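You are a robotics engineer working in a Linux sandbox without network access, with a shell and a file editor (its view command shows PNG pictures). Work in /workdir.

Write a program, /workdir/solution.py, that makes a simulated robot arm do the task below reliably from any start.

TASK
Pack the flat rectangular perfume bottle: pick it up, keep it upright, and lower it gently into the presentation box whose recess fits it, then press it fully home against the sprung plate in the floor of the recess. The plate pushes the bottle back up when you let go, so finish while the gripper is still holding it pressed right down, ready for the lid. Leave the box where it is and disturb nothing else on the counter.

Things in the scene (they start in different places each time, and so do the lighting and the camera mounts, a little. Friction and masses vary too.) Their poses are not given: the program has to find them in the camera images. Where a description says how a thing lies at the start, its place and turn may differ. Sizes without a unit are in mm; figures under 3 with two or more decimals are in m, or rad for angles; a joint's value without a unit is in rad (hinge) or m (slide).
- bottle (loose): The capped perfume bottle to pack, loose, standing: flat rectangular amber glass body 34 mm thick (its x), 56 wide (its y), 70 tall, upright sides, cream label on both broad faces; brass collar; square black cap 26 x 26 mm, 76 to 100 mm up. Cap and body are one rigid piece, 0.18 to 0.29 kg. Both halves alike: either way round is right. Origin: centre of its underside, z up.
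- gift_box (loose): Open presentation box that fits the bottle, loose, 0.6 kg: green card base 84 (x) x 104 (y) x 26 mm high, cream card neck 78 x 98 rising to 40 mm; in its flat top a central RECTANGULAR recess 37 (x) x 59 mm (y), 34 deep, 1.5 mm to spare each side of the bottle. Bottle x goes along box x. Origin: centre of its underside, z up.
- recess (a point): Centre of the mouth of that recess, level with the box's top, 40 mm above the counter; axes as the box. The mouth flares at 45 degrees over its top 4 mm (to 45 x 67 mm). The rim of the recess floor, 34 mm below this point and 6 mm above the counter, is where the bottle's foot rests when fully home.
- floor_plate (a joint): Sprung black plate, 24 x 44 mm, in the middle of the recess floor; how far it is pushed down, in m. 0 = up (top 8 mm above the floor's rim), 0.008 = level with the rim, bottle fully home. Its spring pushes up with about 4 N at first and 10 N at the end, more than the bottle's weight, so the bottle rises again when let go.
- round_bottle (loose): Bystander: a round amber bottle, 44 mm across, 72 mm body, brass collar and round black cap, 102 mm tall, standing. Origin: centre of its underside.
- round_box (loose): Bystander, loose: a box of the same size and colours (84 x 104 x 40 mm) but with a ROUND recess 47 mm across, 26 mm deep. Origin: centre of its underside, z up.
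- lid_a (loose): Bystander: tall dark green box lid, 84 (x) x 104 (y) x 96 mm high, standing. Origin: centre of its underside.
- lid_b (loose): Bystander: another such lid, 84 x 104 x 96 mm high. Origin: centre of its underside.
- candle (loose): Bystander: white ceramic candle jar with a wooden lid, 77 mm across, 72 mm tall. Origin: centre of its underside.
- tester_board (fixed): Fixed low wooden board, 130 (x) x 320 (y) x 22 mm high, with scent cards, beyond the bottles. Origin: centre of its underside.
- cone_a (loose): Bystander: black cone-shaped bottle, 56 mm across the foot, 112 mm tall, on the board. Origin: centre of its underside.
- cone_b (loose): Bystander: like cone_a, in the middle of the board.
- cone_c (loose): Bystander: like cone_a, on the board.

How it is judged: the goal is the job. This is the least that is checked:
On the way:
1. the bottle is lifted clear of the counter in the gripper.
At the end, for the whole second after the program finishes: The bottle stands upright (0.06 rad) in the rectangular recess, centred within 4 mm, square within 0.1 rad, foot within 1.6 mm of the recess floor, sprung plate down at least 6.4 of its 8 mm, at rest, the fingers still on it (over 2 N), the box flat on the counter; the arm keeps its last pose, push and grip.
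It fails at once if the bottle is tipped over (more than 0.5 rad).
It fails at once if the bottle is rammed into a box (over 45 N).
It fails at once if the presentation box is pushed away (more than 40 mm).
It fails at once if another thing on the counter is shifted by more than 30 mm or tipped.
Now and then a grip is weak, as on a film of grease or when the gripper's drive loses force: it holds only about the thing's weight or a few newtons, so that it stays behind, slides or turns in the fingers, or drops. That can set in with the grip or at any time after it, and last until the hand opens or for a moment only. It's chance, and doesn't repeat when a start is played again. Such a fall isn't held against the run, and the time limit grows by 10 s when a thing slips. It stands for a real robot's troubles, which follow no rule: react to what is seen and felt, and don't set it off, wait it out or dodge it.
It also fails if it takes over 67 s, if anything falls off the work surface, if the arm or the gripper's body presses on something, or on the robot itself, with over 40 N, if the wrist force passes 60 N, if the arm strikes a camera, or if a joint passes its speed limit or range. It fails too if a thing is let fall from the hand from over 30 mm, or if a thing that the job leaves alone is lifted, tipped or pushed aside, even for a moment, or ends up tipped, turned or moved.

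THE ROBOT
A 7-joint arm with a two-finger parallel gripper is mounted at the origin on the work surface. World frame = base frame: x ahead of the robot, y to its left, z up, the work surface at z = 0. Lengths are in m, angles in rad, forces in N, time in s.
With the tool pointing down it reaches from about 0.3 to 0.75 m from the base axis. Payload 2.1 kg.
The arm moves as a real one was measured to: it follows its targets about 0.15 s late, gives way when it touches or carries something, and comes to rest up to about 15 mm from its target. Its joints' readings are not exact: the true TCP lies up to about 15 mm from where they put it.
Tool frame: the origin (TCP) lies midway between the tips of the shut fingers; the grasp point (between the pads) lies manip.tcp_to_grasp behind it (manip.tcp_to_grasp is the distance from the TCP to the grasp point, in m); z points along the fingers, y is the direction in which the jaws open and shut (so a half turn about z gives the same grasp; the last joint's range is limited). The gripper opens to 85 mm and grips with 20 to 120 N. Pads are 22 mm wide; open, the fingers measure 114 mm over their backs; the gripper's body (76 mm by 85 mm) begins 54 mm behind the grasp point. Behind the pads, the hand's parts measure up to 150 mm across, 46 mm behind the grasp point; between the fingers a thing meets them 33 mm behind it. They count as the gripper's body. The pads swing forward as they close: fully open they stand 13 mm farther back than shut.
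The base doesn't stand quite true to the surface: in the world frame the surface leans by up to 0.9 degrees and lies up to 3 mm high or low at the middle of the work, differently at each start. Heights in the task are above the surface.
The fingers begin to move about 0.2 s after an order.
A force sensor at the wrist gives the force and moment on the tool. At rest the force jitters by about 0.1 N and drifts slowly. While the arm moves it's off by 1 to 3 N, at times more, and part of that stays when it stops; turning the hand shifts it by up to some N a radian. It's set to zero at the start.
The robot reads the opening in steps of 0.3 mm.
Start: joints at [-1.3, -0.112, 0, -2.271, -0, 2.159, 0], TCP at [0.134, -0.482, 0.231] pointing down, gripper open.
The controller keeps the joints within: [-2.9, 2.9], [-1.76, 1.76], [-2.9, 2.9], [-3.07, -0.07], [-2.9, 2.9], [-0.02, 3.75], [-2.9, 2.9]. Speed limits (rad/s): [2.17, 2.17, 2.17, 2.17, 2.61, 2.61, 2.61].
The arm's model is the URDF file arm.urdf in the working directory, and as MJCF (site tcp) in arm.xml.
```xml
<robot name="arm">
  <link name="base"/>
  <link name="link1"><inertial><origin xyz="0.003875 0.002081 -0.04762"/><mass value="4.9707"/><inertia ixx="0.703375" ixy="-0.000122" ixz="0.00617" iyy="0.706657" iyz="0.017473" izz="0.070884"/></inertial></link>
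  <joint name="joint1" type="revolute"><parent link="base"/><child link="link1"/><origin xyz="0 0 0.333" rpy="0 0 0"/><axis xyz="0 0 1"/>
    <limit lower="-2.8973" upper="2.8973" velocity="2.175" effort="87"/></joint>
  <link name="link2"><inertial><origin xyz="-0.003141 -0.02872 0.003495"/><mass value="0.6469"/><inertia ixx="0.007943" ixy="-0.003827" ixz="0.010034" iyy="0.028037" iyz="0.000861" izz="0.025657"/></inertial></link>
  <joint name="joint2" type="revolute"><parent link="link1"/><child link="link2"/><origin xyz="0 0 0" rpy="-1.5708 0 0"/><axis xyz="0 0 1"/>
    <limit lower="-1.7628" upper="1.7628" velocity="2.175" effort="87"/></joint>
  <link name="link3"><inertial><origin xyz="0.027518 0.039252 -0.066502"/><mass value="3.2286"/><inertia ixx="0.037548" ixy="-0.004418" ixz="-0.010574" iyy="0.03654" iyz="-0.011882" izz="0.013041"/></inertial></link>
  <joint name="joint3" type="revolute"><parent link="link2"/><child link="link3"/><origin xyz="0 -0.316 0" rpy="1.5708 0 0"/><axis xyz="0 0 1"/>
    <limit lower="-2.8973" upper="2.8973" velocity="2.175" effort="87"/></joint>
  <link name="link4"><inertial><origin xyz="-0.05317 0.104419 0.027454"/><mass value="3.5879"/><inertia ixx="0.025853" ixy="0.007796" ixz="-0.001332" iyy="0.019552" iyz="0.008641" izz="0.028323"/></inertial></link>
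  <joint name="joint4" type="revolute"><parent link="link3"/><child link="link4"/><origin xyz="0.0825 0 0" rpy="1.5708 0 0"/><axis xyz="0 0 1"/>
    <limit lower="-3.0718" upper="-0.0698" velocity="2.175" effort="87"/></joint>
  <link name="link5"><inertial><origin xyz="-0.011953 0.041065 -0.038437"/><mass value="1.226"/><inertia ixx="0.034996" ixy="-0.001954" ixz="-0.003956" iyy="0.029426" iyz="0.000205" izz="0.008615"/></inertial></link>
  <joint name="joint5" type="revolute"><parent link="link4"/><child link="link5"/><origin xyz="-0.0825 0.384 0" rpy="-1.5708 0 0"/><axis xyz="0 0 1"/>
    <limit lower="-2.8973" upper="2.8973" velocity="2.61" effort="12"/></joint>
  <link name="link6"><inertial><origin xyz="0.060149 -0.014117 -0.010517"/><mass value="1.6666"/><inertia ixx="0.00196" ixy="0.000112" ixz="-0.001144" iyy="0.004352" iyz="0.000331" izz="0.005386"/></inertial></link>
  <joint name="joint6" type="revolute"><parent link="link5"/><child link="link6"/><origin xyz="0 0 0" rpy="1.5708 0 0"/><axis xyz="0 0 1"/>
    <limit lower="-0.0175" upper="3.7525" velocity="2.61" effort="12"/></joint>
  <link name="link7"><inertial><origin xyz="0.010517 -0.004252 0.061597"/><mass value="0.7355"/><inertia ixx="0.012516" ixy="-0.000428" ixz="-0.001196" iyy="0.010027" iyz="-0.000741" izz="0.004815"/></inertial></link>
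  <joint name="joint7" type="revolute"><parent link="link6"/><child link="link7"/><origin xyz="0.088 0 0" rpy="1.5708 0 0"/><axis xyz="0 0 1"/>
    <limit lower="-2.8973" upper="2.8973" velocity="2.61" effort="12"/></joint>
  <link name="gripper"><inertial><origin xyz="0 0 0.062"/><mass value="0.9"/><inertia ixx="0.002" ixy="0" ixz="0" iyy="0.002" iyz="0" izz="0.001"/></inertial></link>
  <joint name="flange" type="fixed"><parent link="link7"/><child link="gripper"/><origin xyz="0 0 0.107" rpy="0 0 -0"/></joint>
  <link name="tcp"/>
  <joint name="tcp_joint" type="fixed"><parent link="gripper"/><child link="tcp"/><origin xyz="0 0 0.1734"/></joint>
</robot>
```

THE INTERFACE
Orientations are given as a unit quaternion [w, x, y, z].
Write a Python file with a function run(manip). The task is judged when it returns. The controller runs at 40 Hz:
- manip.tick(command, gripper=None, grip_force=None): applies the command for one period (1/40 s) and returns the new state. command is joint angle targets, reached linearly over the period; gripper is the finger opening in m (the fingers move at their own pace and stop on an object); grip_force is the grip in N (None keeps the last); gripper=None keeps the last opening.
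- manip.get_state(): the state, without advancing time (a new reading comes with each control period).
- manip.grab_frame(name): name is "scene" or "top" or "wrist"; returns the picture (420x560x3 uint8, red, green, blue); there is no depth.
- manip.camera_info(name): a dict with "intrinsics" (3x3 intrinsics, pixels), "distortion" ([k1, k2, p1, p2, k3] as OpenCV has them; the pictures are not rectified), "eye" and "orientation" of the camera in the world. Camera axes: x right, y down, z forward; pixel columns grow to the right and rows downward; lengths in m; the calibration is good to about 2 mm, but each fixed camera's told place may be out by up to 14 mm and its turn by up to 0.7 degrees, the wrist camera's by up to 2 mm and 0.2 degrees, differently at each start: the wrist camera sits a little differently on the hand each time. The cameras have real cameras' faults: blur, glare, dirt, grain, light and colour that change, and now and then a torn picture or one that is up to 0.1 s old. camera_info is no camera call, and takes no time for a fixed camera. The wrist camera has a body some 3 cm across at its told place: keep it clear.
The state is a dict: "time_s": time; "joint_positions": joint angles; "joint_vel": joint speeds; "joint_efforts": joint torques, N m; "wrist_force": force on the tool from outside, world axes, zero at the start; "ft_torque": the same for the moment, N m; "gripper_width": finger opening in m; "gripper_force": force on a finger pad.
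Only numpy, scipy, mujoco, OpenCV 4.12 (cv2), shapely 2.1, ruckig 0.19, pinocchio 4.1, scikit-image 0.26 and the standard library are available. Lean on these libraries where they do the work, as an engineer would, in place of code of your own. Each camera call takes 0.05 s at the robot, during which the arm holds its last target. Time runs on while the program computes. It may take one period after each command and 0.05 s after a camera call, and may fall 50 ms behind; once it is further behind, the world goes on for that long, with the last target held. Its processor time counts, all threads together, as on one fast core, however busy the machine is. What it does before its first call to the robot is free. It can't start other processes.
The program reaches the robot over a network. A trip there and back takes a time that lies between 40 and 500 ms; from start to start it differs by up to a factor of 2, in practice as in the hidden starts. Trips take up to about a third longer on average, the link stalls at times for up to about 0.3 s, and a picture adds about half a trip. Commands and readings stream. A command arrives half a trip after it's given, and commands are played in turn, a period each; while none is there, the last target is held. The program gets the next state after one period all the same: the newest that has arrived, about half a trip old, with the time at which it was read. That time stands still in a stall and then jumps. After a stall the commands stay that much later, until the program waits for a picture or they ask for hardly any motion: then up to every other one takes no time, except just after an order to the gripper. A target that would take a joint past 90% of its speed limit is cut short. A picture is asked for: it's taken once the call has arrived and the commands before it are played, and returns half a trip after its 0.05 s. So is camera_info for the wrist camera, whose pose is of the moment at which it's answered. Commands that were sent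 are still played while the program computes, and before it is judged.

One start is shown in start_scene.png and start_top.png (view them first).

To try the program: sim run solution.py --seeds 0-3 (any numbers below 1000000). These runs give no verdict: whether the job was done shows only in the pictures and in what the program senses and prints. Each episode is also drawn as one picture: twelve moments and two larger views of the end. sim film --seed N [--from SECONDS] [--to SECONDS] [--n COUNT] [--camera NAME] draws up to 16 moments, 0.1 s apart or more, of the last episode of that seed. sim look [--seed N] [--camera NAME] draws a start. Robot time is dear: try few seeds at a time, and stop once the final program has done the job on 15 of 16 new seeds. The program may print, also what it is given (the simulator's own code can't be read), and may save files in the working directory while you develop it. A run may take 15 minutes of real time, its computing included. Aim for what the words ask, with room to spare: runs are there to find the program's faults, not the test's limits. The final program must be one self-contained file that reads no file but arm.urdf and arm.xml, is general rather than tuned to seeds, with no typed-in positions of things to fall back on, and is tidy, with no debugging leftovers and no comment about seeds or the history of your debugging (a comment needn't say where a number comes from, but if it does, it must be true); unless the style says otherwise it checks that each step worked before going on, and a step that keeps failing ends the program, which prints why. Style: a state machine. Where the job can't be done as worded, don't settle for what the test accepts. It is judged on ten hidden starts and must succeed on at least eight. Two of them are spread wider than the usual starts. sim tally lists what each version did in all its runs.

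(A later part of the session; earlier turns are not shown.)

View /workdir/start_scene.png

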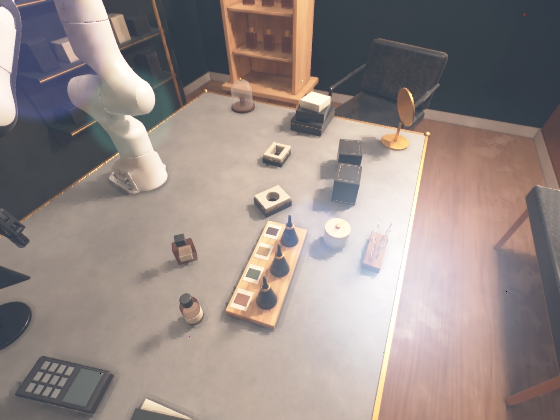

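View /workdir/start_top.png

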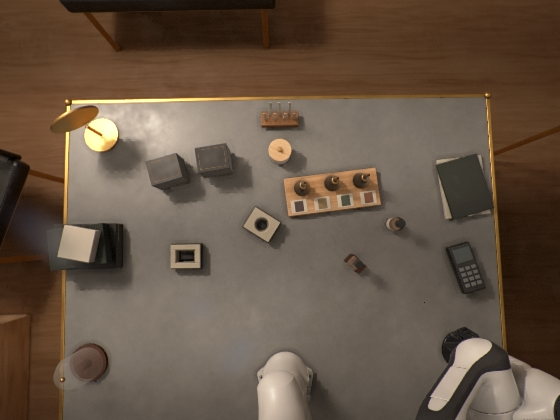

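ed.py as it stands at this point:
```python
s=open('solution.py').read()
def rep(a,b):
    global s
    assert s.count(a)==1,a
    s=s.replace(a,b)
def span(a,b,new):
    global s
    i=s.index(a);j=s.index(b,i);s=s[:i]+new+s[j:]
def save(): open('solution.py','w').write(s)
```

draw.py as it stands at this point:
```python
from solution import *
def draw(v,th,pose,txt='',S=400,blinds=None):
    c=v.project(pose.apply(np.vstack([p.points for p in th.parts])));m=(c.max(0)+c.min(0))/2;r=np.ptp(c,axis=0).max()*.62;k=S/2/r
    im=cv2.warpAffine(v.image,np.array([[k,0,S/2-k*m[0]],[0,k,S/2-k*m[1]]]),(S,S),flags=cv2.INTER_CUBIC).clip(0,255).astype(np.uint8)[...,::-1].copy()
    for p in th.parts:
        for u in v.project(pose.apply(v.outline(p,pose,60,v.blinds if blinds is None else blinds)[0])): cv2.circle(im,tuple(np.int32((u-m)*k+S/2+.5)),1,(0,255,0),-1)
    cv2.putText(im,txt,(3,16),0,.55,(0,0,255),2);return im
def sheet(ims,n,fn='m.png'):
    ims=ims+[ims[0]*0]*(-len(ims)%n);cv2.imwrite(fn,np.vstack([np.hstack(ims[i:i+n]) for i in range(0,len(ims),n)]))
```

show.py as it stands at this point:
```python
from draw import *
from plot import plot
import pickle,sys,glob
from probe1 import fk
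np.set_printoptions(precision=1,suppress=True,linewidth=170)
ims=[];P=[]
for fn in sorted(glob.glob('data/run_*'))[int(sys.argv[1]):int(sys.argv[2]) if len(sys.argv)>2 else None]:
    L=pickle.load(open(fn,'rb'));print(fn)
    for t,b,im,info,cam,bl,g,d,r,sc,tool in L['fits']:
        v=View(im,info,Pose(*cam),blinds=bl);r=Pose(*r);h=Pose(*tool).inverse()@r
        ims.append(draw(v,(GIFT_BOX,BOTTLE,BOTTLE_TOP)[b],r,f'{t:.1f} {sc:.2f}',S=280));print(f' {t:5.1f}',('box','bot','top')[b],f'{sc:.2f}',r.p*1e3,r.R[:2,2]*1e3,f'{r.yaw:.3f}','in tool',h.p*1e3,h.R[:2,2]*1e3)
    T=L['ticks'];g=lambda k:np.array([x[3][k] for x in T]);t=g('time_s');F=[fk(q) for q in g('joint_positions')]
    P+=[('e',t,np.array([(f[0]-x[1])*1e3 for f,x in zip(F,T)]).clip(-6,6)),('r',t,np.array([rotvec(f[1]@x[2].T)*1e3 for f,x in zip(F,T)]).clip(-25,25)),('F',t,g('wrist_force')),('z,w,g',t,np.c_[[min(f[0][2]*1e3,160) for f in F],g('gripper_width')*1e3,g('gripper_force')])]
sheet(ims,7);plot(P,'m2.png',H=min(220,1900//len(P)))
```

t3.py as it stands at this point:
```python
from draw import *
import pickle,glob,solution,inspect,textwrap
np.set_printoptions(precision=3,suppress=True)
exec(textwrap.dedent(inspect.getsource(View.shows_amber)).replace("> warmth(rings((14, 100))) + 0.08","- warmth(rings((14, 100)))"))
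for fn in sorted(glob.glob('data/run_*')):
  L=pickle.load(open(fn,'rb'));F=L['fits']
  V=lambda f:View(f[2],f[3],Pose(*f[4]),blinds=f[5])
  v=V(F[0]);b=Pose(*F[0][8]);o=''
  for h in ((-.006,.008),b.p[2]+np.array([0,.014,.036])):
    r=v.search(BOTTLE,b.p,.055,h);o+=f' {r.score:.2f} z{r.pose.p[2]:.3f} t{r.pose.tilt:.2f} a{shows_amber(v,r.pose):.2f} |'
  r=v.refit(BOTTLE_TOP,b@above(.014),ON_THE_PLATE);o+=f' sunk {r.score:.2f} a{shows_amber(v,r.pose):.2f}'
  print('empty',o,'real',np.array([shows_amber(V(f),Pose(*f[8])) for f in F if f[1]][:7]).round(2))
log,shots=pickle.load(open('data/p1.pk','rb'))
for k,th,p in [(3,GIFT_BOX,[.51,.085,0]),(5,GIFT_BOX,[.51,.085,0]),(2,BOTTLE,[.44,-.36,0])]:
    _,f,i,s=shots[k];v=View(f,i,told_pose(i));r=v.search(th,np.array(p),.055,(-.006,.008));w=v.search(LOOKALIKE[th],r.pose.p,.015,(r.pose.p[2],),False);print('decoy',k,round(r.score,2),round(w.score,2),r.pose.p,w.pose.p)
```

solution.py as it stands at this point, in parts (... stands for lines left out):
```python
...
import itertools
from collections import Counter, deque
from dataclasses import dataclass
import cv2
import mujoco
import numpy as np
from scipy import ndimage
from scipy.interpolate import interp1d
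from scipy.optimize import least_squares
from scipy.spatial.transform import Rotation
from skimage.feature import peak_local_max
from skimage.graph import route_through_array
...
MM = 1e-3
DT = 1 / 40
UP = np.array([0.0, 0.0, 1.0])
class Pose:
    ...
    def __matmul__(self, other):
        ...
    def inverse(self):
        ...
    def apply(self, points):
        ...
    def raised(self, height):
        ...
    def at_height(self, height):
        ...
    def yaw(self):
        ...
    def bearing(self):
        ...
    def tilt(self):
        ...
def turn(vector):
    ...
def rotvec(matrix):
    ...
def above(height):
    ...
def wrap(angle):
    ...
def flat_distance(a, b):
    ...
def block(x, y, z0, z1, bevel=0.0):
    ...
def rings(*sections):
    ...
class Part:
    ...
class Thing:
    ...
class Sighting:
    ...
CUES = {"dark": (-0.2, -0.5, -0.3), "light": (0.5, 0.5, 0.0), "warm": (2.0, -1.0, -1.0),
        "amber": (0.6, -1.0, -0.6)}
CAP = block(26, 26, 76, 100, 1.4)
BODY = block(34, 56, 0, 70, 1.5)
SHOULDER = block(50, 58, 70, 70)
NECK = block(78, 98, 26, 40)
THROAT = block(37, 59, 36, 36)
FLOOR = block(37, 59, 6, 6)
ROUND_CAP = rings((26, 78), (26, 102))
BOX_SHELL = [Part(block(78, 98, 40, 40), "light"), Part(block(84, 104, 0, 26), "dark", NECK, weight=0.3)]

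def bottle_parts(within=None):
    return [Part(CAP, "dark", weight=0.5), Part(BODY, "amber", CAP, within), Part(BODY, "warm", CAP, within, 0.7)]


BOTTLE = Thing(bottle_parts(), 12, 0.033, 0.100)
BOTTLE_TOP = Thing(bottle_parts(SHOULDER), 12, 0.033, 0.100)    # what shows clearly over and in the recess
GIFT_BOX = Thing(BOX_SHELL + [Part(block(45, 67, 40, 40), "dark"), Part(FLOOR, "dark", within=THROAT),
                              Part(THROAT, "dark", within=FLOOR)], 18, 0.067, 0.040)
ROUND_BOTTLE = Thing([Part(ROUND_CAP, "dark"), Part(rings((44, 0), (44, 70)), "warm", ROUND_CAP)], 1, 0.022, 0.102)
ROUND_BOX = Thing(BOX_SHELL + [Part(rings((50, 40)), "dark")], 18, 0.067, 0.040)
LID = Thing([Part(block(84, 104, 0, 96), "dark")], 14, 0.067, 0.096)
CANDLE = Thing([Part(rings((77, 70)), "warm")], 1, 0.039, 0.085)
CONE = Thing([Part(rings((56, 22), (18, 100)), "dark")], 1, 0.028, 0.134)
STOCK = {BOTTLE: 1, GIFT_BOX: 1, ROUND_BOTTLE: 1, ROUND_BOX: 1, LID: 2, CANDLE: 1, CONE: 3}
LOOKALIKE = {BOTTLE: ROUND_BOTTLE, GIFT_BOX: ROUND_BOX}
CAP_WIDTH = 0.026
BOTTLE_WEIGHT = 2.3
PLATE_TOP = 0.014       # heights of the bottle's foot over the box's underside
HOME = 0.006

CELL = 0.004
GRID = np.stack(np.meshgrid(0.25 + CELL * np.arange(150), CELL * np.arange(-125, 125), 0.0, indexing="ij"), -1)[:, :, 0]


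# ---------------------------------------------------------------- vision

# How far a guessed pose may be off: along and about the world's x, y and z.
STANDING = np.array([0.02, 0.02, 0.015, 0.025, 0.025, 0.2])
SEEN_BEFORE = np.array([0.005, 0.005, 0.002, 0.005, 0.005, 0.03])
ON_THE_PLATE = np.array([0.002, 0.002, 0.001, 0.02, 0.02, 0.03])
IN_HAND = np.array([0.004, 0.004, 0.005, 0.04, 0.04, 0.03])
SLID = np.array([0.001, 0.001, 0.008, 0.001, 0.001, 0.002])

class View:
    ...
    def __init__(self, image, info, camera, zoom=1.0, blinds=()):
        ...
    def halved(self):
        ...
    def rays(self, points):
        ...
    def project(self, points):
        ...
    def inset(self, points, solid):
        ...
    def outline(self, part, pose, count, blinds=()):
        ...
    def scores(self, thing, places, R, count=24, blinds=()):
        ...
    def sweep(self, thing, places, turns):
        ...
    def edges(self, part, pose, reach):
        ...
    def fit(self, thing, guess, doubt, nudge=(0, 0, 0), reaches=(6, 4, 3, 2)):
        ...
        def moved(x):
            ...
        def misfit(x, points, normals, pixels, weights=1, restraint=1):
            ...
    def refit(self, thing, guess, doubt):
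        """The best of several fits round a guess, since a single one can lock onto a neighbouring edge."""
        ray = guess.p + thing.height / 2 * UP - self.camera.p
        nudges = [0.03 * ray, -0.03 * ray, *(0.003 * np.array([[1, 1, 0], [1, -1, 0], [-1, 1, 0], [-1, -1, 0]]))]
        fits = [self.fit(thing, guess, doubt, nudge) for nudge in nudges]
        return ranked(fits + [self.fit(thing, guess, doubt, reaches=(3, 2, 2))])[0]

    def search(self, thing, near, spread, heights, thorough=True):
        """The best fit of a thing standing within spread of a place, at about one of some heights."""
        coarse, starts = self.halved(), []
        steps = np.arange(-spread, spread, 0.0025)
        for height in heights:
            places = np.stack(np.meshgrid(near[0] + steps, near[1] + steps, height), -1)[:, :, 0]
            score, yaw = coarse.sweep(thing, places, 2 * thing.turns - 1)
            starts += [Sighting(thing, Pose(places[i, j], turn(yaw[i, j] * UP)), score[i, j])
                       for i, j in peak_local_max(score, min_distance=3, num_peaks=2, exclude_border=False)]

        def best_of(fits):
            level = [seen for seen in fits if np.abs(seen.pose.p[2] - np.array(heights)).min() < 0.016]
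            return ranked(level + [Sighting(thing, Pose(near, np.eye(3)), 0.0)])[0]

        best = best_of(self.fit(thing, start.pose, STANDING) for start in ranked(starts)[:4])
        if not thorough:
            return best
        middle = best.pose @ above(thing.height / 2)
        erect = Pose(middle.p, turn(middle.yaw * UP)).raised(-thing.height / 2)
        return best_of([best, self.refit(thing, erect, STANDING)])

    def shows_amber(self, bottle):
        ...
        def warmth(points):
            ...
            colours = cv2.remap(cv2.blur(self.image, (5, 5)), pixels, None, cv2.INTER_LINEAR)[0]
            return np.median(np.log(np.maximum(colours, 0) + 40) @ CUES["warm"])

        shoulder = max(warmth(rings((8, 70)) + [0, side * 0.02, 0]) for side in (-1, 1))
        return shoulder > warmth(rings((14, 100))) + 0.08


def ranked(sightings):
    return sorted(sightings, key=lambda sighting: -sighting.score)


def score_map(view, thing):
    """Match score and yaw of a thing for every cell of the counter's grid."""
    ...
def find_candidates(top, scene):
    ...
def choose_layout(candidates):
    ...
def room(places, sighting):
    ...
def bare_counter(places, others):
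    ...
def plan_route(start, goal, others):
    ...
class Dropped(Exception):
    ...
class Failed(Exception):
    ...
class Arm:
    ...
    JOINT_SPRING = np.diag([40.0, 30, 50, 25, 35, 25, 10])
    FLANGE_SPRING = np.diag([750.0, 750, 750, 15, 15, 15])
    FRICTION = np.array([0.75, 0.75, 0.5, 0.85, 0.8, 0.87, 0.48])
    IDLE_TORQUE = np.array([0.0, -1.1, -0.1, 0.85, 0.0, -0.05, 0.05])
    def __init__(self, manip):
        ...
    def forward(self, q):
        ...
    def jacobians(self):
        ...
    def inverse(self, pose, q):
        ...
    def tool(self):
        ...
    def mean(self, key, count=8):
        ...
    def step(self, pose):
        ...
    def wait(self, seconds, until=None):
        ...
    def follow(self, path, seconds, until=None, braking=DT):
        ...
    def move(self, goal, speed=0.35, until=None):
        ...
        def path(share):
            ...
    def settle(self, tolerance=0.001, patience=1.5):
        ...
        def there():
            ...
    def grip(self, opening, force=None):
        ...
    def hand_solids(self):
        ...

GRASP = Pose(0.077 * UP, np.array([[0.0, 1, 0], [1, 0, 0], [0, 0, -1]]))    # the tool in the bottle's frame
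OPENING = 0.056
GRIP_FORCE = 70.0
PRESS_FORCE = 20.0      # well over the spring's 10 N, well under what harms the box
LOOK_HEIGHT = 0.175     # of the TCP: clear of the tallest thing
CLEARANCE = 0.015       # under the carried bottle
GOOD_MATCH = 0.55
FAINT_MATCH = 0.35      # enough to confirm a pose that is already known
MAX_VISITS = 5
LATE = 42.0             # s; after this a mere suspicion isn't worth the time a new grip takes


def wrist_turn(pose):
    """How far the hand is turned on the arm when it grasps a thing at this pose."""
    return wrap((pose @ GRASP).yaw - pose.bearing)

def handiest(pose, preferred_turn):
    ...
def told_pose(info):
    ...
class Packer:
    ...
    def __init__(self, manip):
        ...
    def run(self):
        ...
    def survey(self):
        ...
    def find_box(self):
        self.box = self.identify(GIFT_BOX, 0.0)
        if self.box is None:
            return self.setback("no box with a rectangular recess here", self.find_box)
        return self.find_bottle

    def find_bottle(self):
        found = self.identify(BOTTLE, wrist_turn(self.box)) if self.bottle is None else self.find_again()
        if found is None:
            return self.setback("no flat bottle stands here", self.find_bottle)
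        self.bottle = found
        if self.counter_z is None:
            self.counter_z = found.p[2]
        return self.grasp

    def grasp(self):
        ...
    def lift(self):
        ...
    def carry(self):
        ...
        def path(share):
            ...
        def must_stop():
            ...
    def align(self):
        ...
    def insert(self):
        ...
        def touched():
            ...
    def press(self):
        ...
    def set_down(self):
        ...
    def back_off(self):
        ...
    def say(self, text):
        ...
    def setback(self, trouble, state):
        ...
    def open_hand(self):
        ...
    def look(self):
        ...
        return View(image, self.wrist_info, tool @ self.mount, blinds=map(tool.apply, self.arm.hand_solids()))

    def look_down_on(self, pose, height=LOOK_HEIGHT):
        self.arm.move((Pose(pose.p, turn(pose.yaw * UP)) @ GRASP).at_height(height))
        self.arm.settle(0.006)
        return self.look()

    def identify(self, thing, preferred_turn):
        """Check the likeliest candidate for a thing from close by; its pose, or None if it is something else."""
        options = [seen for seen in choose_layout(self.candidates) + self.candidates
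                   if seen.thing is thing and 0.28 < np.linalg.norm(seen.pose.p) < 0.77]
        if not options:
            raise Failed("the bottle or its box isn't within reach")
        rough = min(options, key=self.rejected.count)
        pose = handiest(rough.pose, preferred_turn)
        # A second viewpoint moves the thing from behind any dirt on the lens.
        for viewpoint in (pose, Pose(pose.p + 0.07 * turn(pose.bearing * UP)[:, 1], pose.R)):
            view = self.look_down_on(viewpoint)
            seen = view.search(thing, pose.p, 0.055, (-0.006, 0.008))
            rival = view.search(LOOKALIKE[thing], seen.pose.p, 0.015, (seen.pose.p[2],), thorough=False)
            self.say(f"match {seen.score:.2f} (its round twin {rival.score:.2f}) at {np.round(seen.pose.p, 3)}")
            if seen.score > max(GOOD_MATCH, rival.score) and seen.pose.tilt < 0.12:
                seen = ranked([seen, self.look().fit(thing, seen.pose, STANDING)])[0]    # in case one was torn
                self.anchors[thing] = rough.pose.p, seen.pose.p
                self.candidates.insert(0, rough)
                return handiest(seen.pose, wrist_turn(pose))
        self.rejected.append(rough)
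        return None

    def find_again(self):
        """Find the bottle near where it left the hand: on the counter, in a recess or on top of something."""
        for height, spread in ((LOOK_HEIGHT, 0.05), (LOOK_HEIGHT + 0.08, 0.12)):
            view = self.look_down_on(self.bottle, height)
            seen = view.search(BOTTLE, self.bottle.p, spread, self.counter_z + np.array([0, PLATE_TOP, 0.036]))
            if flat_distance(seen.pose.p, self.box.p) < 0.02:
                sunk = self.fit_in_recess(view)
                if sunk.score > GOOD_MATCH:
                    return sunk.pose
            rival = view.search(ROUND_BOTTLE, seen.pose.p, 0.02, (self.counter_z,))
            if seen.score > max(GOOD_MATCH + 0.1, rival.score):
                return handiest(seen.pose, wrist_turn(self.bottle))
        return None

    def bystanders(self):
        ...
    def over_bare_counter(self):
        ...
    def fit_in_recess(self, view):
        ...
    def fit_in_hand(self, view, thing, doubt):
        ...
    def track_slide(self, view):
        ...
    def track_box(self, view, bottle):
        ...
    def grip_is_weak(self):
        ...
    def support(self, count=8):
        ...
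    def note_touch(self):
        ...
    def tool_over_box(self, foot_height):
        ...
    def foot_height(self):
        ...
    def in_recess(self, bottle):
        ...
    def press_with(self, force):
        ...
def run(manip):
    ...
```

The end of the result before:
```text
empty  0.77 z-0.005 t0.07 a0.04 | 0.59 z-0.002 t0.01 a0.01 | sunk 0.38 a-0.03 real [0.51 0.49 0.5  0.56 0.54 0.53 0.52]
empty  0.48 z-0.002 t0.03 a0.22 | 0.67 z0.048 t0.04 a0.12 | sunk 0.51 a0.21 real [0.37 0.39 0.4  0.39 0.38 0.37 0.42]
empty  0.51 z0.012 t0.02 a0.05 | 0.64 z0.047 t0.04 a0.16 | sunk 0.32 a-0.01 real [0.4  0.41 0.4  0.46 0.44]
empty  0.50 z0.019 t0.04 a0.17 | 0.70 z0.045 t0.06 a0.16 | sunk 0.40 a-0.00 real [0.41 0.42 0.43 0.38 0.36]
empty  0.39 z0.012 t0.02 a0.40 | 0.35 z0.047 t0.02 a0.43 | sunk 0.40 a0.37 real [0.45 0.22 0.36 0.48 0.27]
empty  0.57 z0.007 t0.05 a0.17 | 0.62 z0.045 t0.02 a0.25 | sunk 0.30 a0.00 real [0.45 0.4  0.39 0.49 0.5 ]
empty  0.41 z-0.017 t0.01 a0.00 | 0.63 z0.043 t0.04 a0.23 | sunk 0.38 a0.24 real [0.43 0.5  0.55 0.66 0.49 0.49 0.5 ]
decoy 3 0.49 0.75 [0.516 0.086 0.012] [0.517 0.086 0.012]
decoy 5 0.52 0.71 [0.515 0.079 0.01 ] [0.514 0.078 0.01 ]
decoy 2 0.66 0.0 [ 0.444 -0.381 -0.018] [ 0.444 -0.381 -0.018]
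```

```bash
cd /workdir; python3 - <<'E'
from ed import *
span("    def search(self","def ranked",'''    def search(self, thing, near, spread, heights, avoid=None):
        """The best fit of a thing standing within spread of a place, at about one of some heights."""
        coarse, starts = self.halved(), []
        steps = np.arange(-spread, spread, 0.0025)
        for height in heights:
            places = np.stack(np.meshgrid(near[0] + steps, near[1] + steps, height), -1)[:, :, 0]
            score, yaw = coarse.sweep(thing, places, 2 * thing.turns - 1)
            if avoid is not None:
                score[flat_distance(places, avoid) < 0.04] = 0
            starts += [Sighting(thing, Pose(places[i, j], turn(yaw[i, j] * UP)), score[i, j])
                       for i, j in peak_local_max(score, min_distance=3, num_peaks=2, exclude_border=False)]
        fits = [self.fit(thing, start.pose, STANDING) for start in ranked(starts)[:4]]
        return ranked(fits + [Sighting(thing, Pose(near, np.eye(3)), 0.0)])[0]

    def polish(self, seen):
        """Fit a standing thing again from upright, and keep the better fit."""
        middle = seen.pose @ above(seen.thing.height / 2)
        erect = Pose(middle.p, turn(middle.yaw * UP)).raised(-seen.thing.height / 2)
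        return ranked([seen, self.refit(seen.thing, erect, STANDING)])[0]

    def convinces(self, seen):
        """Whether a fit is good, and better than that of the thing's round twin in the same place."""
        twin = self.search(LOOKALIKE[seen.thing], seen.pose.p, 0.015, (seen.pose.p[2],))
        return seen.score > max(GOOD_MATCH, twin.score)


''')
span("GOOD_MATCH = 0.55","MAX_VISITS =","")
rep("# How far a guessed","GOOD_MATCH = 0.55\nFAINT_MATCH = 0.35      # enough to confirm a pose that is already known\n\n# How far a guessed")
rep('''GIFT_BOX = Thing(BOX_SHELL + [Part(block(45, 67, 40, 40), "dark"), Part(FLOOR, "dark", within=THROAT),
                              Part(THROAT, "dark", within=FLOOR)], 18, 0.067, 0.040)''','''RECESS = Thing([Part(block(45, 67, 40, 40), "dark"), Part(FLOOR, "dark", within=THROAT),
                Part(THROAT, "dark", within=FLOOR)], 18, 0.040, 0.040)
GIFT_BOX = Thing(BOX_SHELL + RECESS.parts, 18, 0.067, 0.040)''')
span("            seen = view.search(thing, pose.p","                seen = ranked([seen, self.look","""            seen = view.polish(view.search(thing, pose.p, 0.055, (-0.006, 0.008), avoid))
            if view.convinces(seen) and seen.pose.tilt < 0.12 and abs(seen.pose.p[2]) < 0.03:
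""")
rep("def identify(self, thing, preferred_turn):","def identify(self, thing, preferred_turn, avoid=None):")
rep('''        found = self.identify(BOTTLE, wrist_turn(self.box)) if self.bottle is None else self.find_again()
''','''        found = self.find_again() if self.bottle else self.identify(BOTTLE, wrist_turn(self.box), self.box.p)
''')
rep('''here", self.find_box)
''','''here", self.find_box)
        self.say(f"the box is at {np.round(self.box.p, 3)}")
''')
rep('''        self.bottle = found
''','''        self.bottle = found
        self.say(f"the bottle is at {np.round(found.p, 3)}")
''')
span("            seen = view.search(BOTTLE, self.bottle.p","                return handiest(seen.pose, wrist_turn(self.bottle))",'''            empty = view.fit(RECESS, self.box, SEEN_BEFORE)
            sunk = self.fit_in_recess(view)
            if flat_distance(self.bottle.p, self.box.p) < spread and sunk.score > max(GOOD_MATCH, empty.score):
                return sunk.pose
            # An empty recess has much the outline of the bottle, so it is left out of the search.
            avoid = self.box.p if empty.score > 0.7 else None
            heights = self.counter_z + np.array([0, PLATE_TOP, 0.036])
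            seen = view.polish(view.search(BOTTLE, self.bottle.p, spread, heights, avoid))
            if view.convinces(seen):
''')
save()
E
cat > t3.py <<'E'
from draw import *
import pickle,glob
np.set_printoptions(precision=3,suppress=True)
for fn in sorted(glob.glob('data/run_*')):
  L=pickle.load(open(fn,'rb'));F=L['fits'];b=Pose(*F[0][8]);o=''
  for k,f in enumerate(F):
    w=[x[3]['gripper_width'] for x in L['ticks'] if x[3]['time_s']<f[0]][-1]
    if k==0 or (f[0]>28 and w>.04 and f[10][0][2]>.17):
      v=View(f[2],f[3],Pose(*f[4]),blinds=f[5]);o+=f" {'full' if k else 'empty'} {v.fit(RECESS,b,SEEN_BEFORE).score:.2f}/{v.refit(BOTTLE_TOP,b@above(.014),ON_THE_PLATE).score:.2f}"
  print(o)
log,shots=pickle.load(open('data/p1.pk','rb'))
for k,th,p in [(3,GIFT_BOX,[.51,.085,0]),(5,GIFT_BOX,[.51,.085,0]),(2,BOTTLE,[.44,-.36,0])]:
    _,f,i,s=shots[k];v=View(f,i,told_pose(i));print('decoy accepted?',v.convinces(v.polish(v.search(th,np.array(p),.055,(-.006,.008)))))
E
OMP_NUM_THREADS=1 python3 t3.py
sed -i 's/r=manip.tick(c,g,f);/r=spoof(manip.tick(c,g,f));/' wrap.txt; echo "def spoof(r): return r" >> wrap.txt
cat > inj1.txt <<'E'
_S={}
def inject(P,g,f):
    a=P.arm
    if a.holding and 'a' not in _S and flat_distance(a.reference.p,P.bottle.p)>.08: _S['a']=_S['weak']=1;print('INJECT low force reading')
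    if not a.holding: _S['weak']=0
    if a.holding and a.push>4 and 'b' not in _S: _S['b']=_S['weak']=1;print('INJECT loose pads in press');return .027,20
    return g,f
def spoof(r): return dict(r,gripper_force=30.) if _S.get('weak') else r
E
cat > inj2.txt <<'E'
_S={}
def inject(P,g,f):
    a=P.arm;t=a.state['time_s']
    if a.holding and 'a' not in _S and flat_distance(a.reference.p,P.bottle.p)>.15: _S['a']=t;print('INJECT drop in carry');return 0.028,20
    if 'a' in _S and 'b' not in _S and t>_S['a']+.2: _S['b']=1;return 0.,70
    return g,f
E
cat solution.py wrap.txt inj1.txt > dev.py; sim run dev.py --seeds 46; cat solution.py wrap.txt inj2.txt > dev.py; sim run dev.py --seeds 11;  python3 show.py -2 >/dev/null
```

View /workdir/m2.png

View /workdir/m.png

```text
 empty 0.97/0.38 full 0.47/0.59
 empty 0.97/0.51 full 0.54/0.64 full 0.48/0.55 full 0.52/0.80 full 0.53/0.79
 empty 0.98/0.32
 empty 0.98/0.40
 empty 0.95/0.40
 empty 0.98/0.30
 empty 0.97/0.38 full 0.51/0.75 full 0.51/0.75
decoy accepted? False
decoy accepted? False
decoy accepted? False
seed 46: ran (45.79 s, 5.06 s of it while the program computed)
  peaks (forces smoothed over 0.04 s; joint_speed as a share of its limit): {'wrist_N': 17.74, 'joint_speed': 0.58}
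  printed:
    data/run_1799216600_32783.pk
    [  7.1 s] the box is at [0.399 0.322 0.002]
    [ 11.2 s] the bottle is at [ 0.435 -0.399  0.007]
    [ 16.7 s] lifted, weight 2.4 N
    [ 16.7 s] carrying 0.73 m at 62 mm
    INJECT low force reading
    [ 19.3 s] the grip has lost its force; next: set_down
    [ 27.9 s] lifted, weight 2.1 N
    [ 27.9 s] carrying 0.63 m at 62 mm
    [ 36.0 s] over the recess: off by -0.0, 1.6 mm, -0.000 rad
    INJECT loose pads in press
    [ 44.2 s] the bottle has slid 8 mm in the fingers
    [ 44.2 s] pressing with 20.1 N: plate travel 2.1 mm, 0.1 mm of it in the last push; foot 0.0 mm over the floor, off centre by 3.3 mm, tilt 0.002 rad, grip 30 N
    [ 44.2 s] done: the bottle is held pressed home
seed 46 drawn, picture: /workdir/pics/film_11_46.png
1 run
seed 11: ran (43.52 s, 9.73 s of it while the program computed)
  peaks (forces smoothed over 0.04 s; joint_speed as a share of its limit): {'wrist_N': 7.37, 'joint_speed': 0.65}
  printed:
    data/run_1799216648_32799.pk
    [  7.8 s] the box is at [ 0.324  0.39  -0.   ]
    [ 11.9 s] the bottle is at [ 0.382 -0.256 -0.001]
    [ 18.3 s] lifted, weight 2.1 N
    [ 18.3 s] carrying 0.65 m at 55 mm
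    INJECT drop in carry
    [ 21.7 s] the bottle slipped out of the fingers; next: back_off
    [ 27.5 s] no flat bottle stands here; next: find_bottle
    [ 32.2 s] no flat bottle stands here; next: find_bottle
    [ 36.8 s] no flat bottle stands here; next: find_bottle
    [ 41.3 s] no flat bottle stands here; next: find_bottle
    [ 41.3 s] FAILED: find_bottle was tried 5 times; last trouble: no flat bottle stands here
seed 11 drawn, picture: /workdir/pics/film_12_11.png
1 run
```

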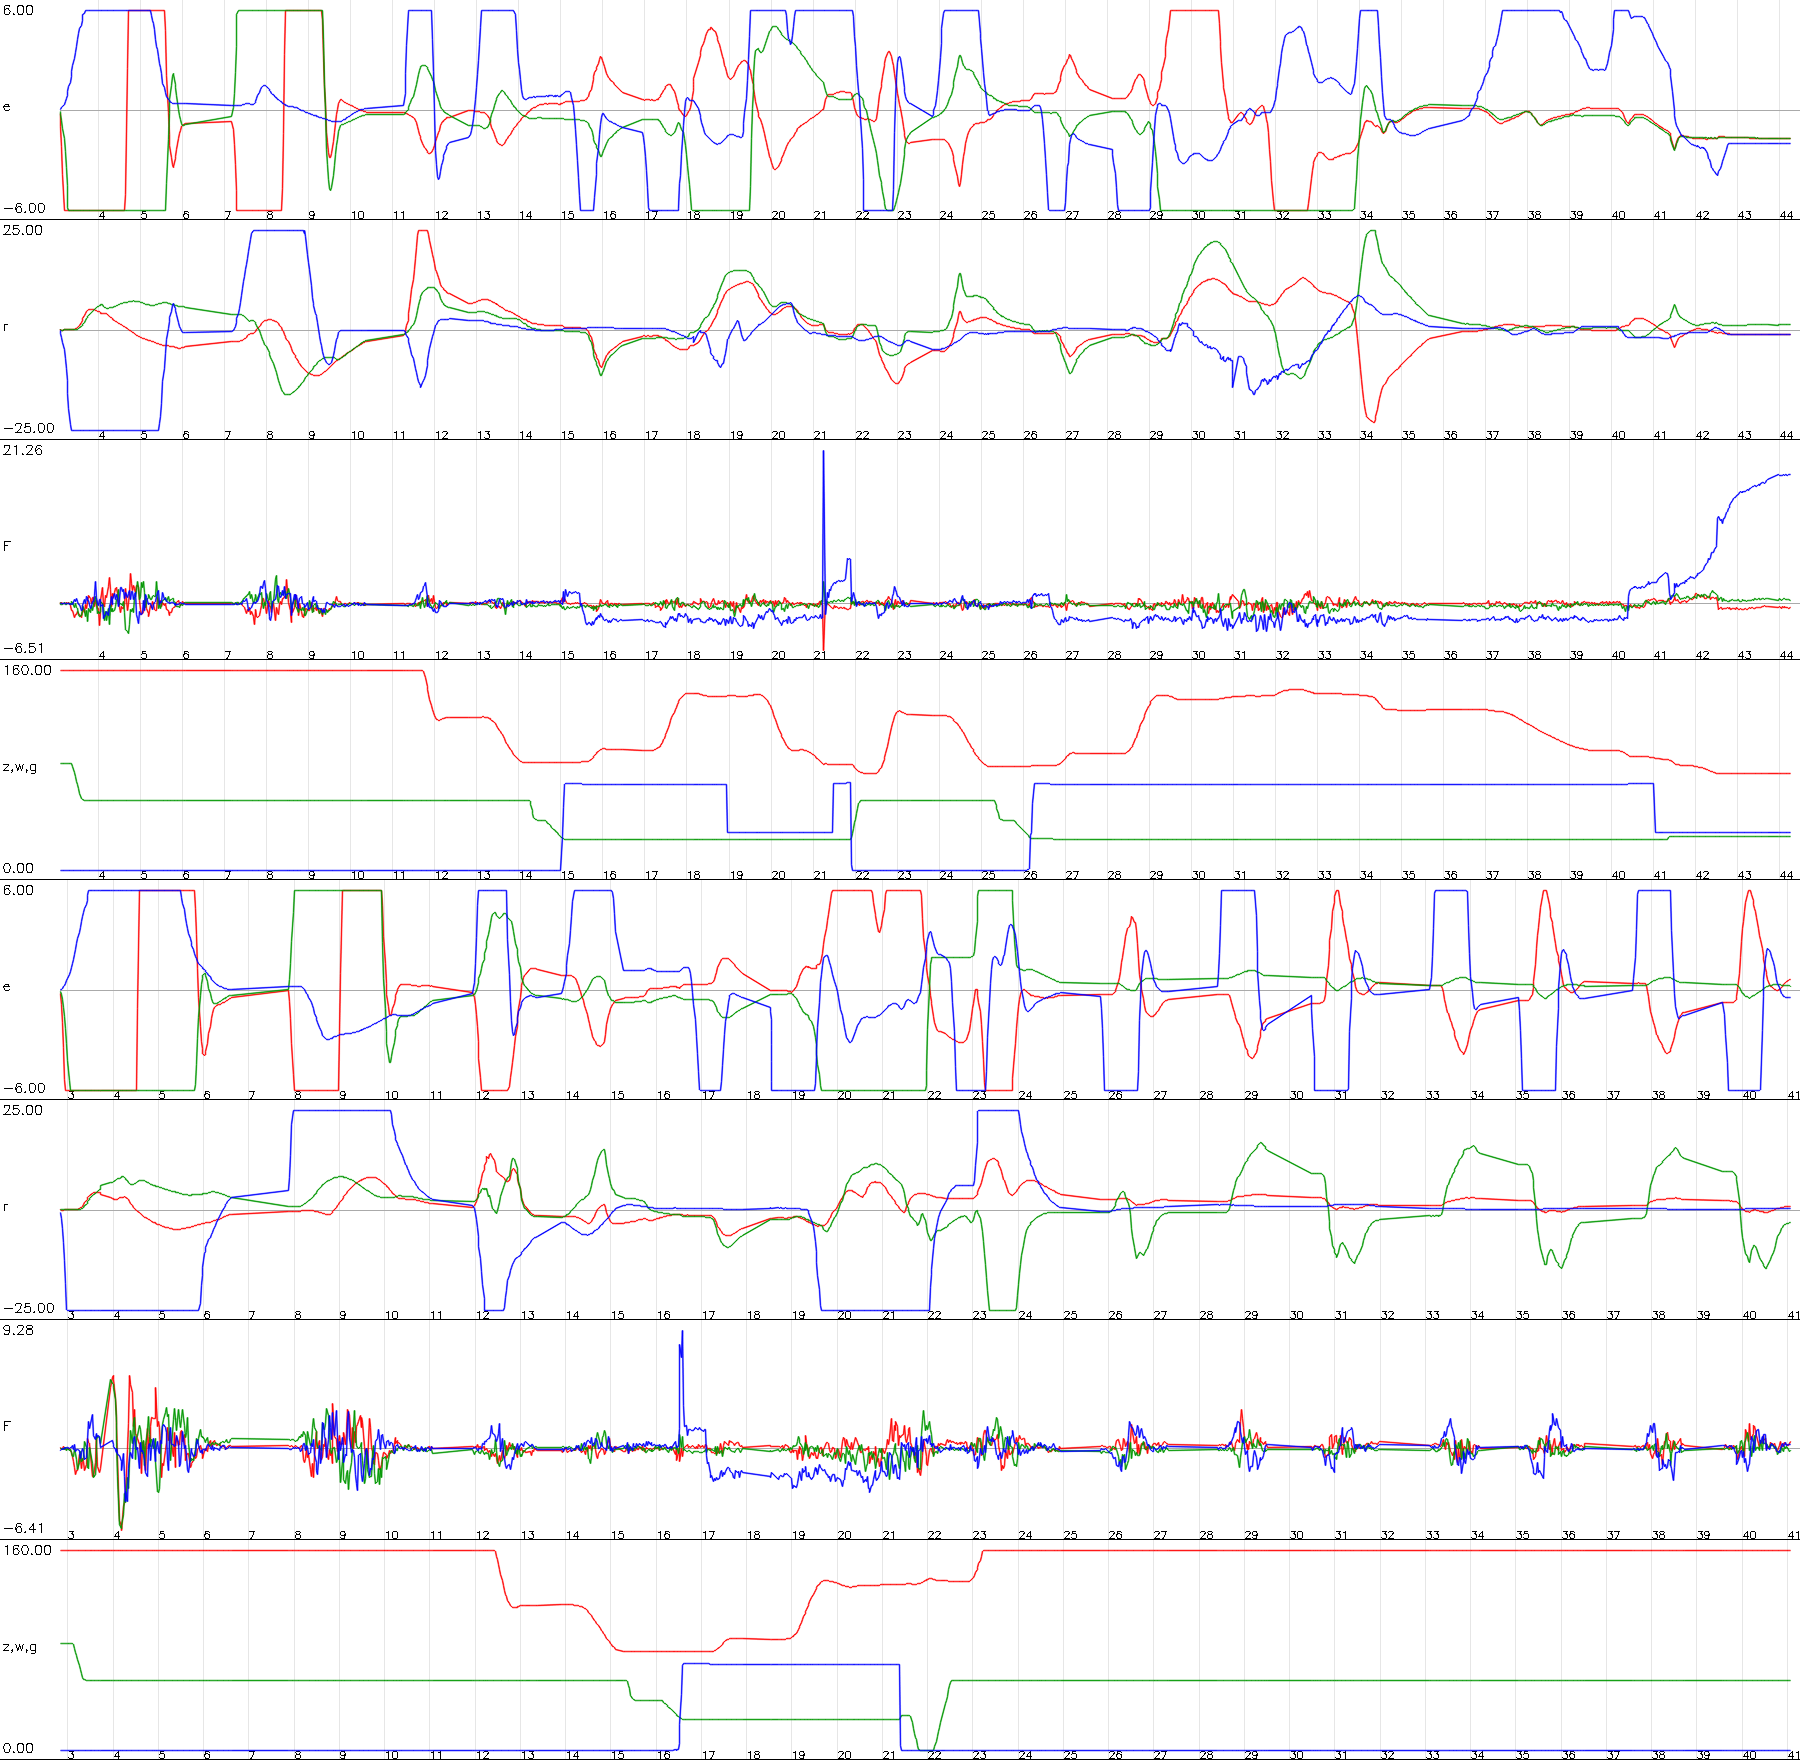

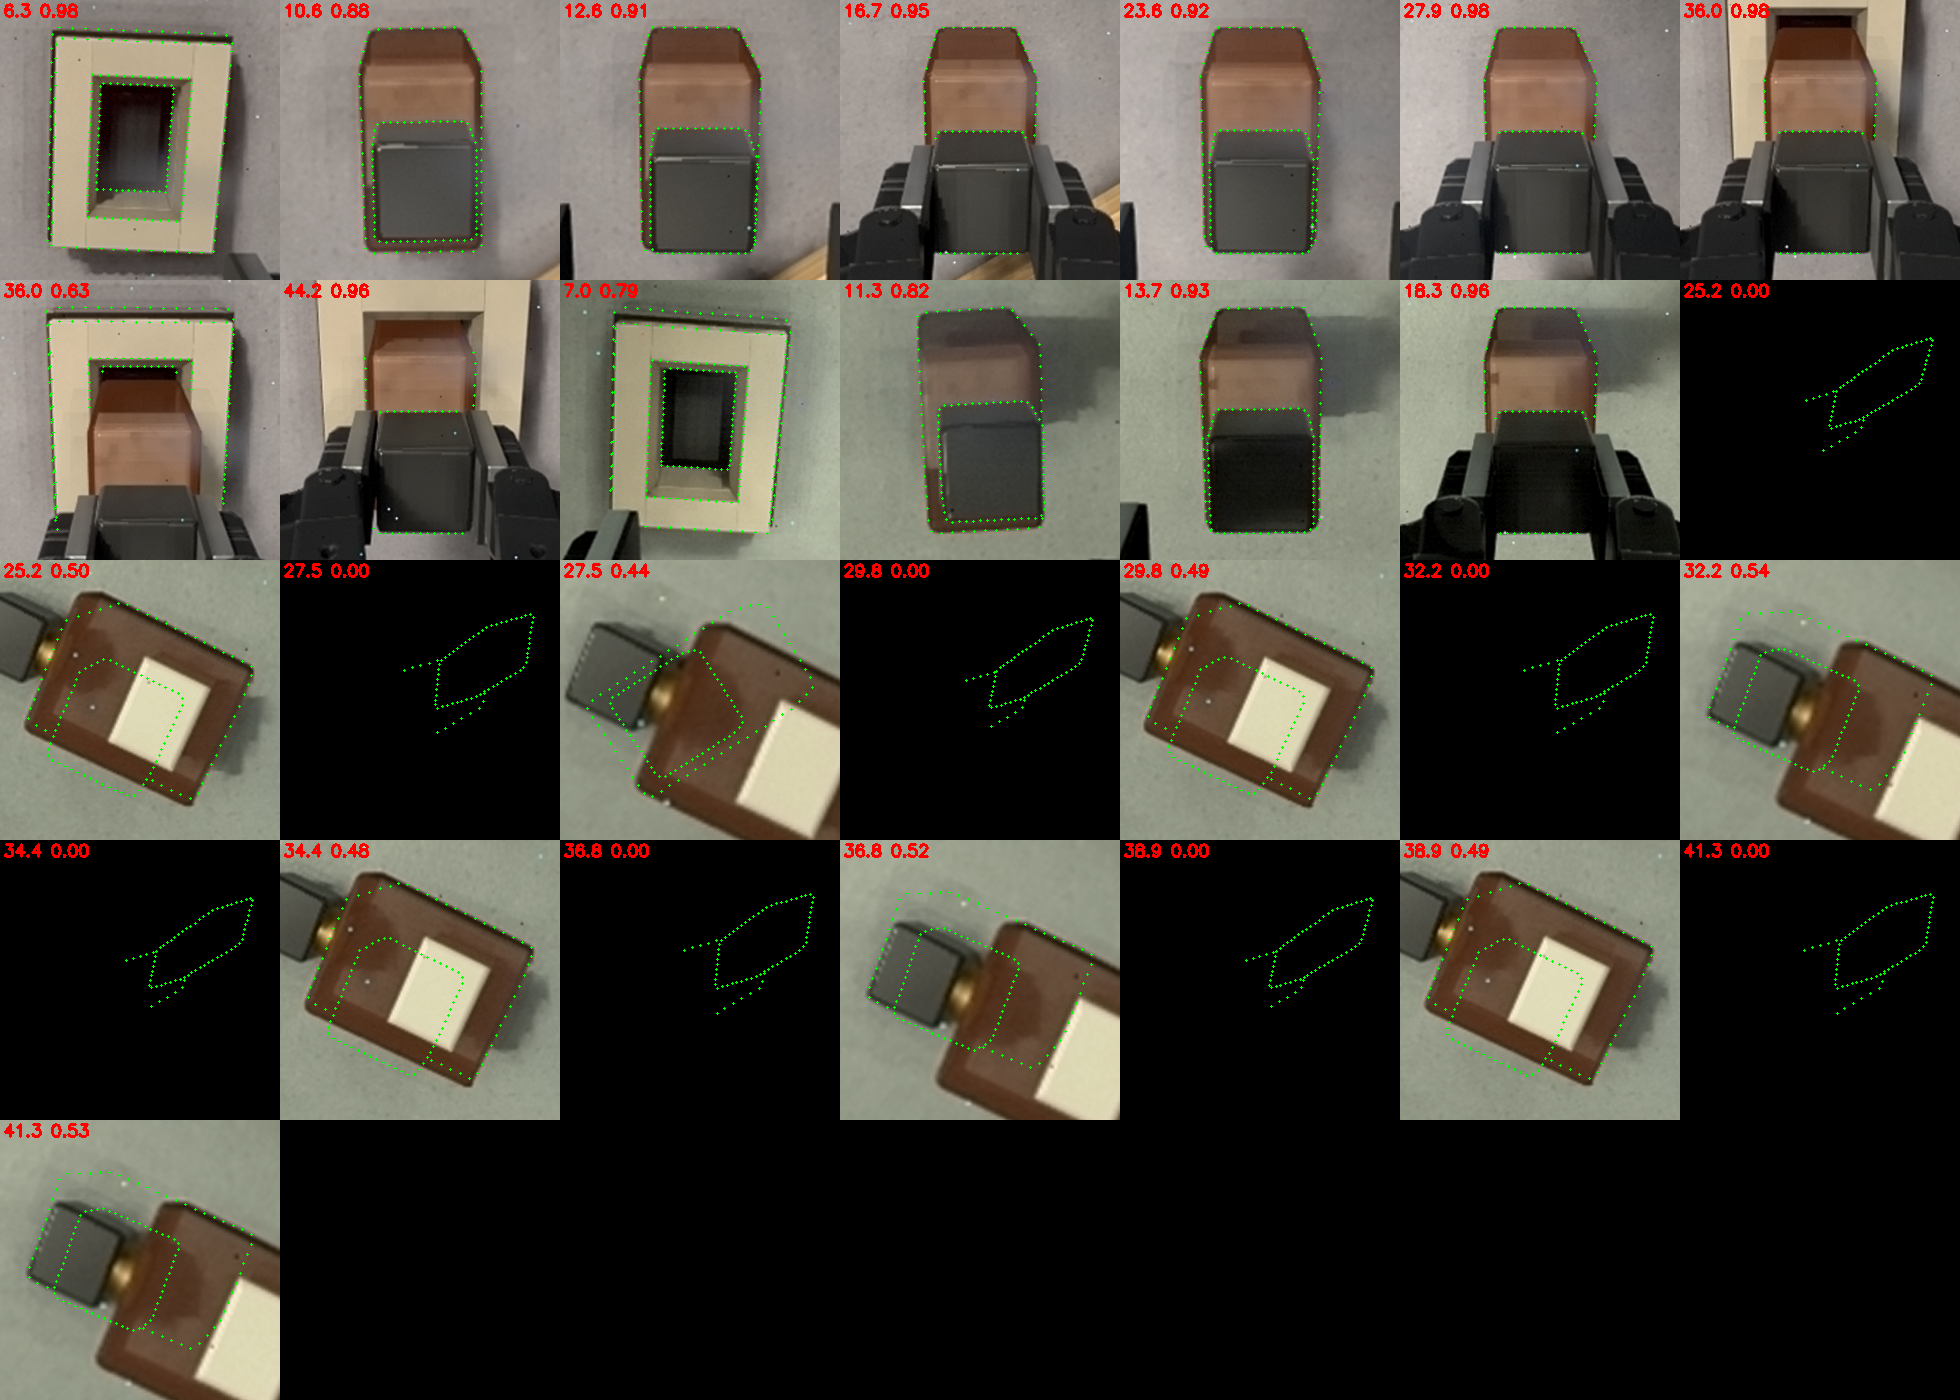

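```bash
cd /workdir; p=$(sim film --seed 11 --from 21.2 --to 22.3 --n 12 --camera wrist | grep -o '/workdir.*png'); cp $p m.png; sim tally
```

View /workdir/m.png

```text
version 1, probe0.py: 1 runs, on seeds 0; peak wrist force 0 N, highest fall 0 mm, largest shift of a thing to be left alone 0 mm
version 2, probe1.py: 1 runs, on seeds 0; peak wrist force 1 N, highest fall 0 mm, largest shift of a thing to be left alone 0 mm
version 3, probe2.py: 1 runs, on seeds 1; peak wrist force 2 N, highest fall 0 mm, largest shift of a thing to be left alone 0 mm
version 4, dev.py: 2 runs, on seeds 0-1; peak wrist force 17 N, highest fall 4 mm, largest shift of a thing to be left alone 1 mm
version 5, dev.py: 3 runs, on seeds 2-4; peak wrist force 20 N, highest fall 0 mm, largest shift of a thing to be left alone 0 mm
version 6, dev.py: 1 runs, on seeds 8; peak wrist force 17 N, highest fall 0 mm, largest shift of a thing to be left alone 0 mm
version 7, dev.py: 1 runs, on seeds 9; peak wrist force 19 N, highest fall 15 mm, largest shift of a thing to be left alone 0 mm
version 8, dev.py: 1 runs, on seeds 46; peak wrist force 18 N, highest fall 0 mm, largest shift of a thing to be left alone 0 mm
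version 9, dev.py: 1 runs, on seeds 11; peak wrist force 7 N, highest fall 39 mm, largest shift of a thing to be left alone 0 mm
The program as it stands hasn't run.
```

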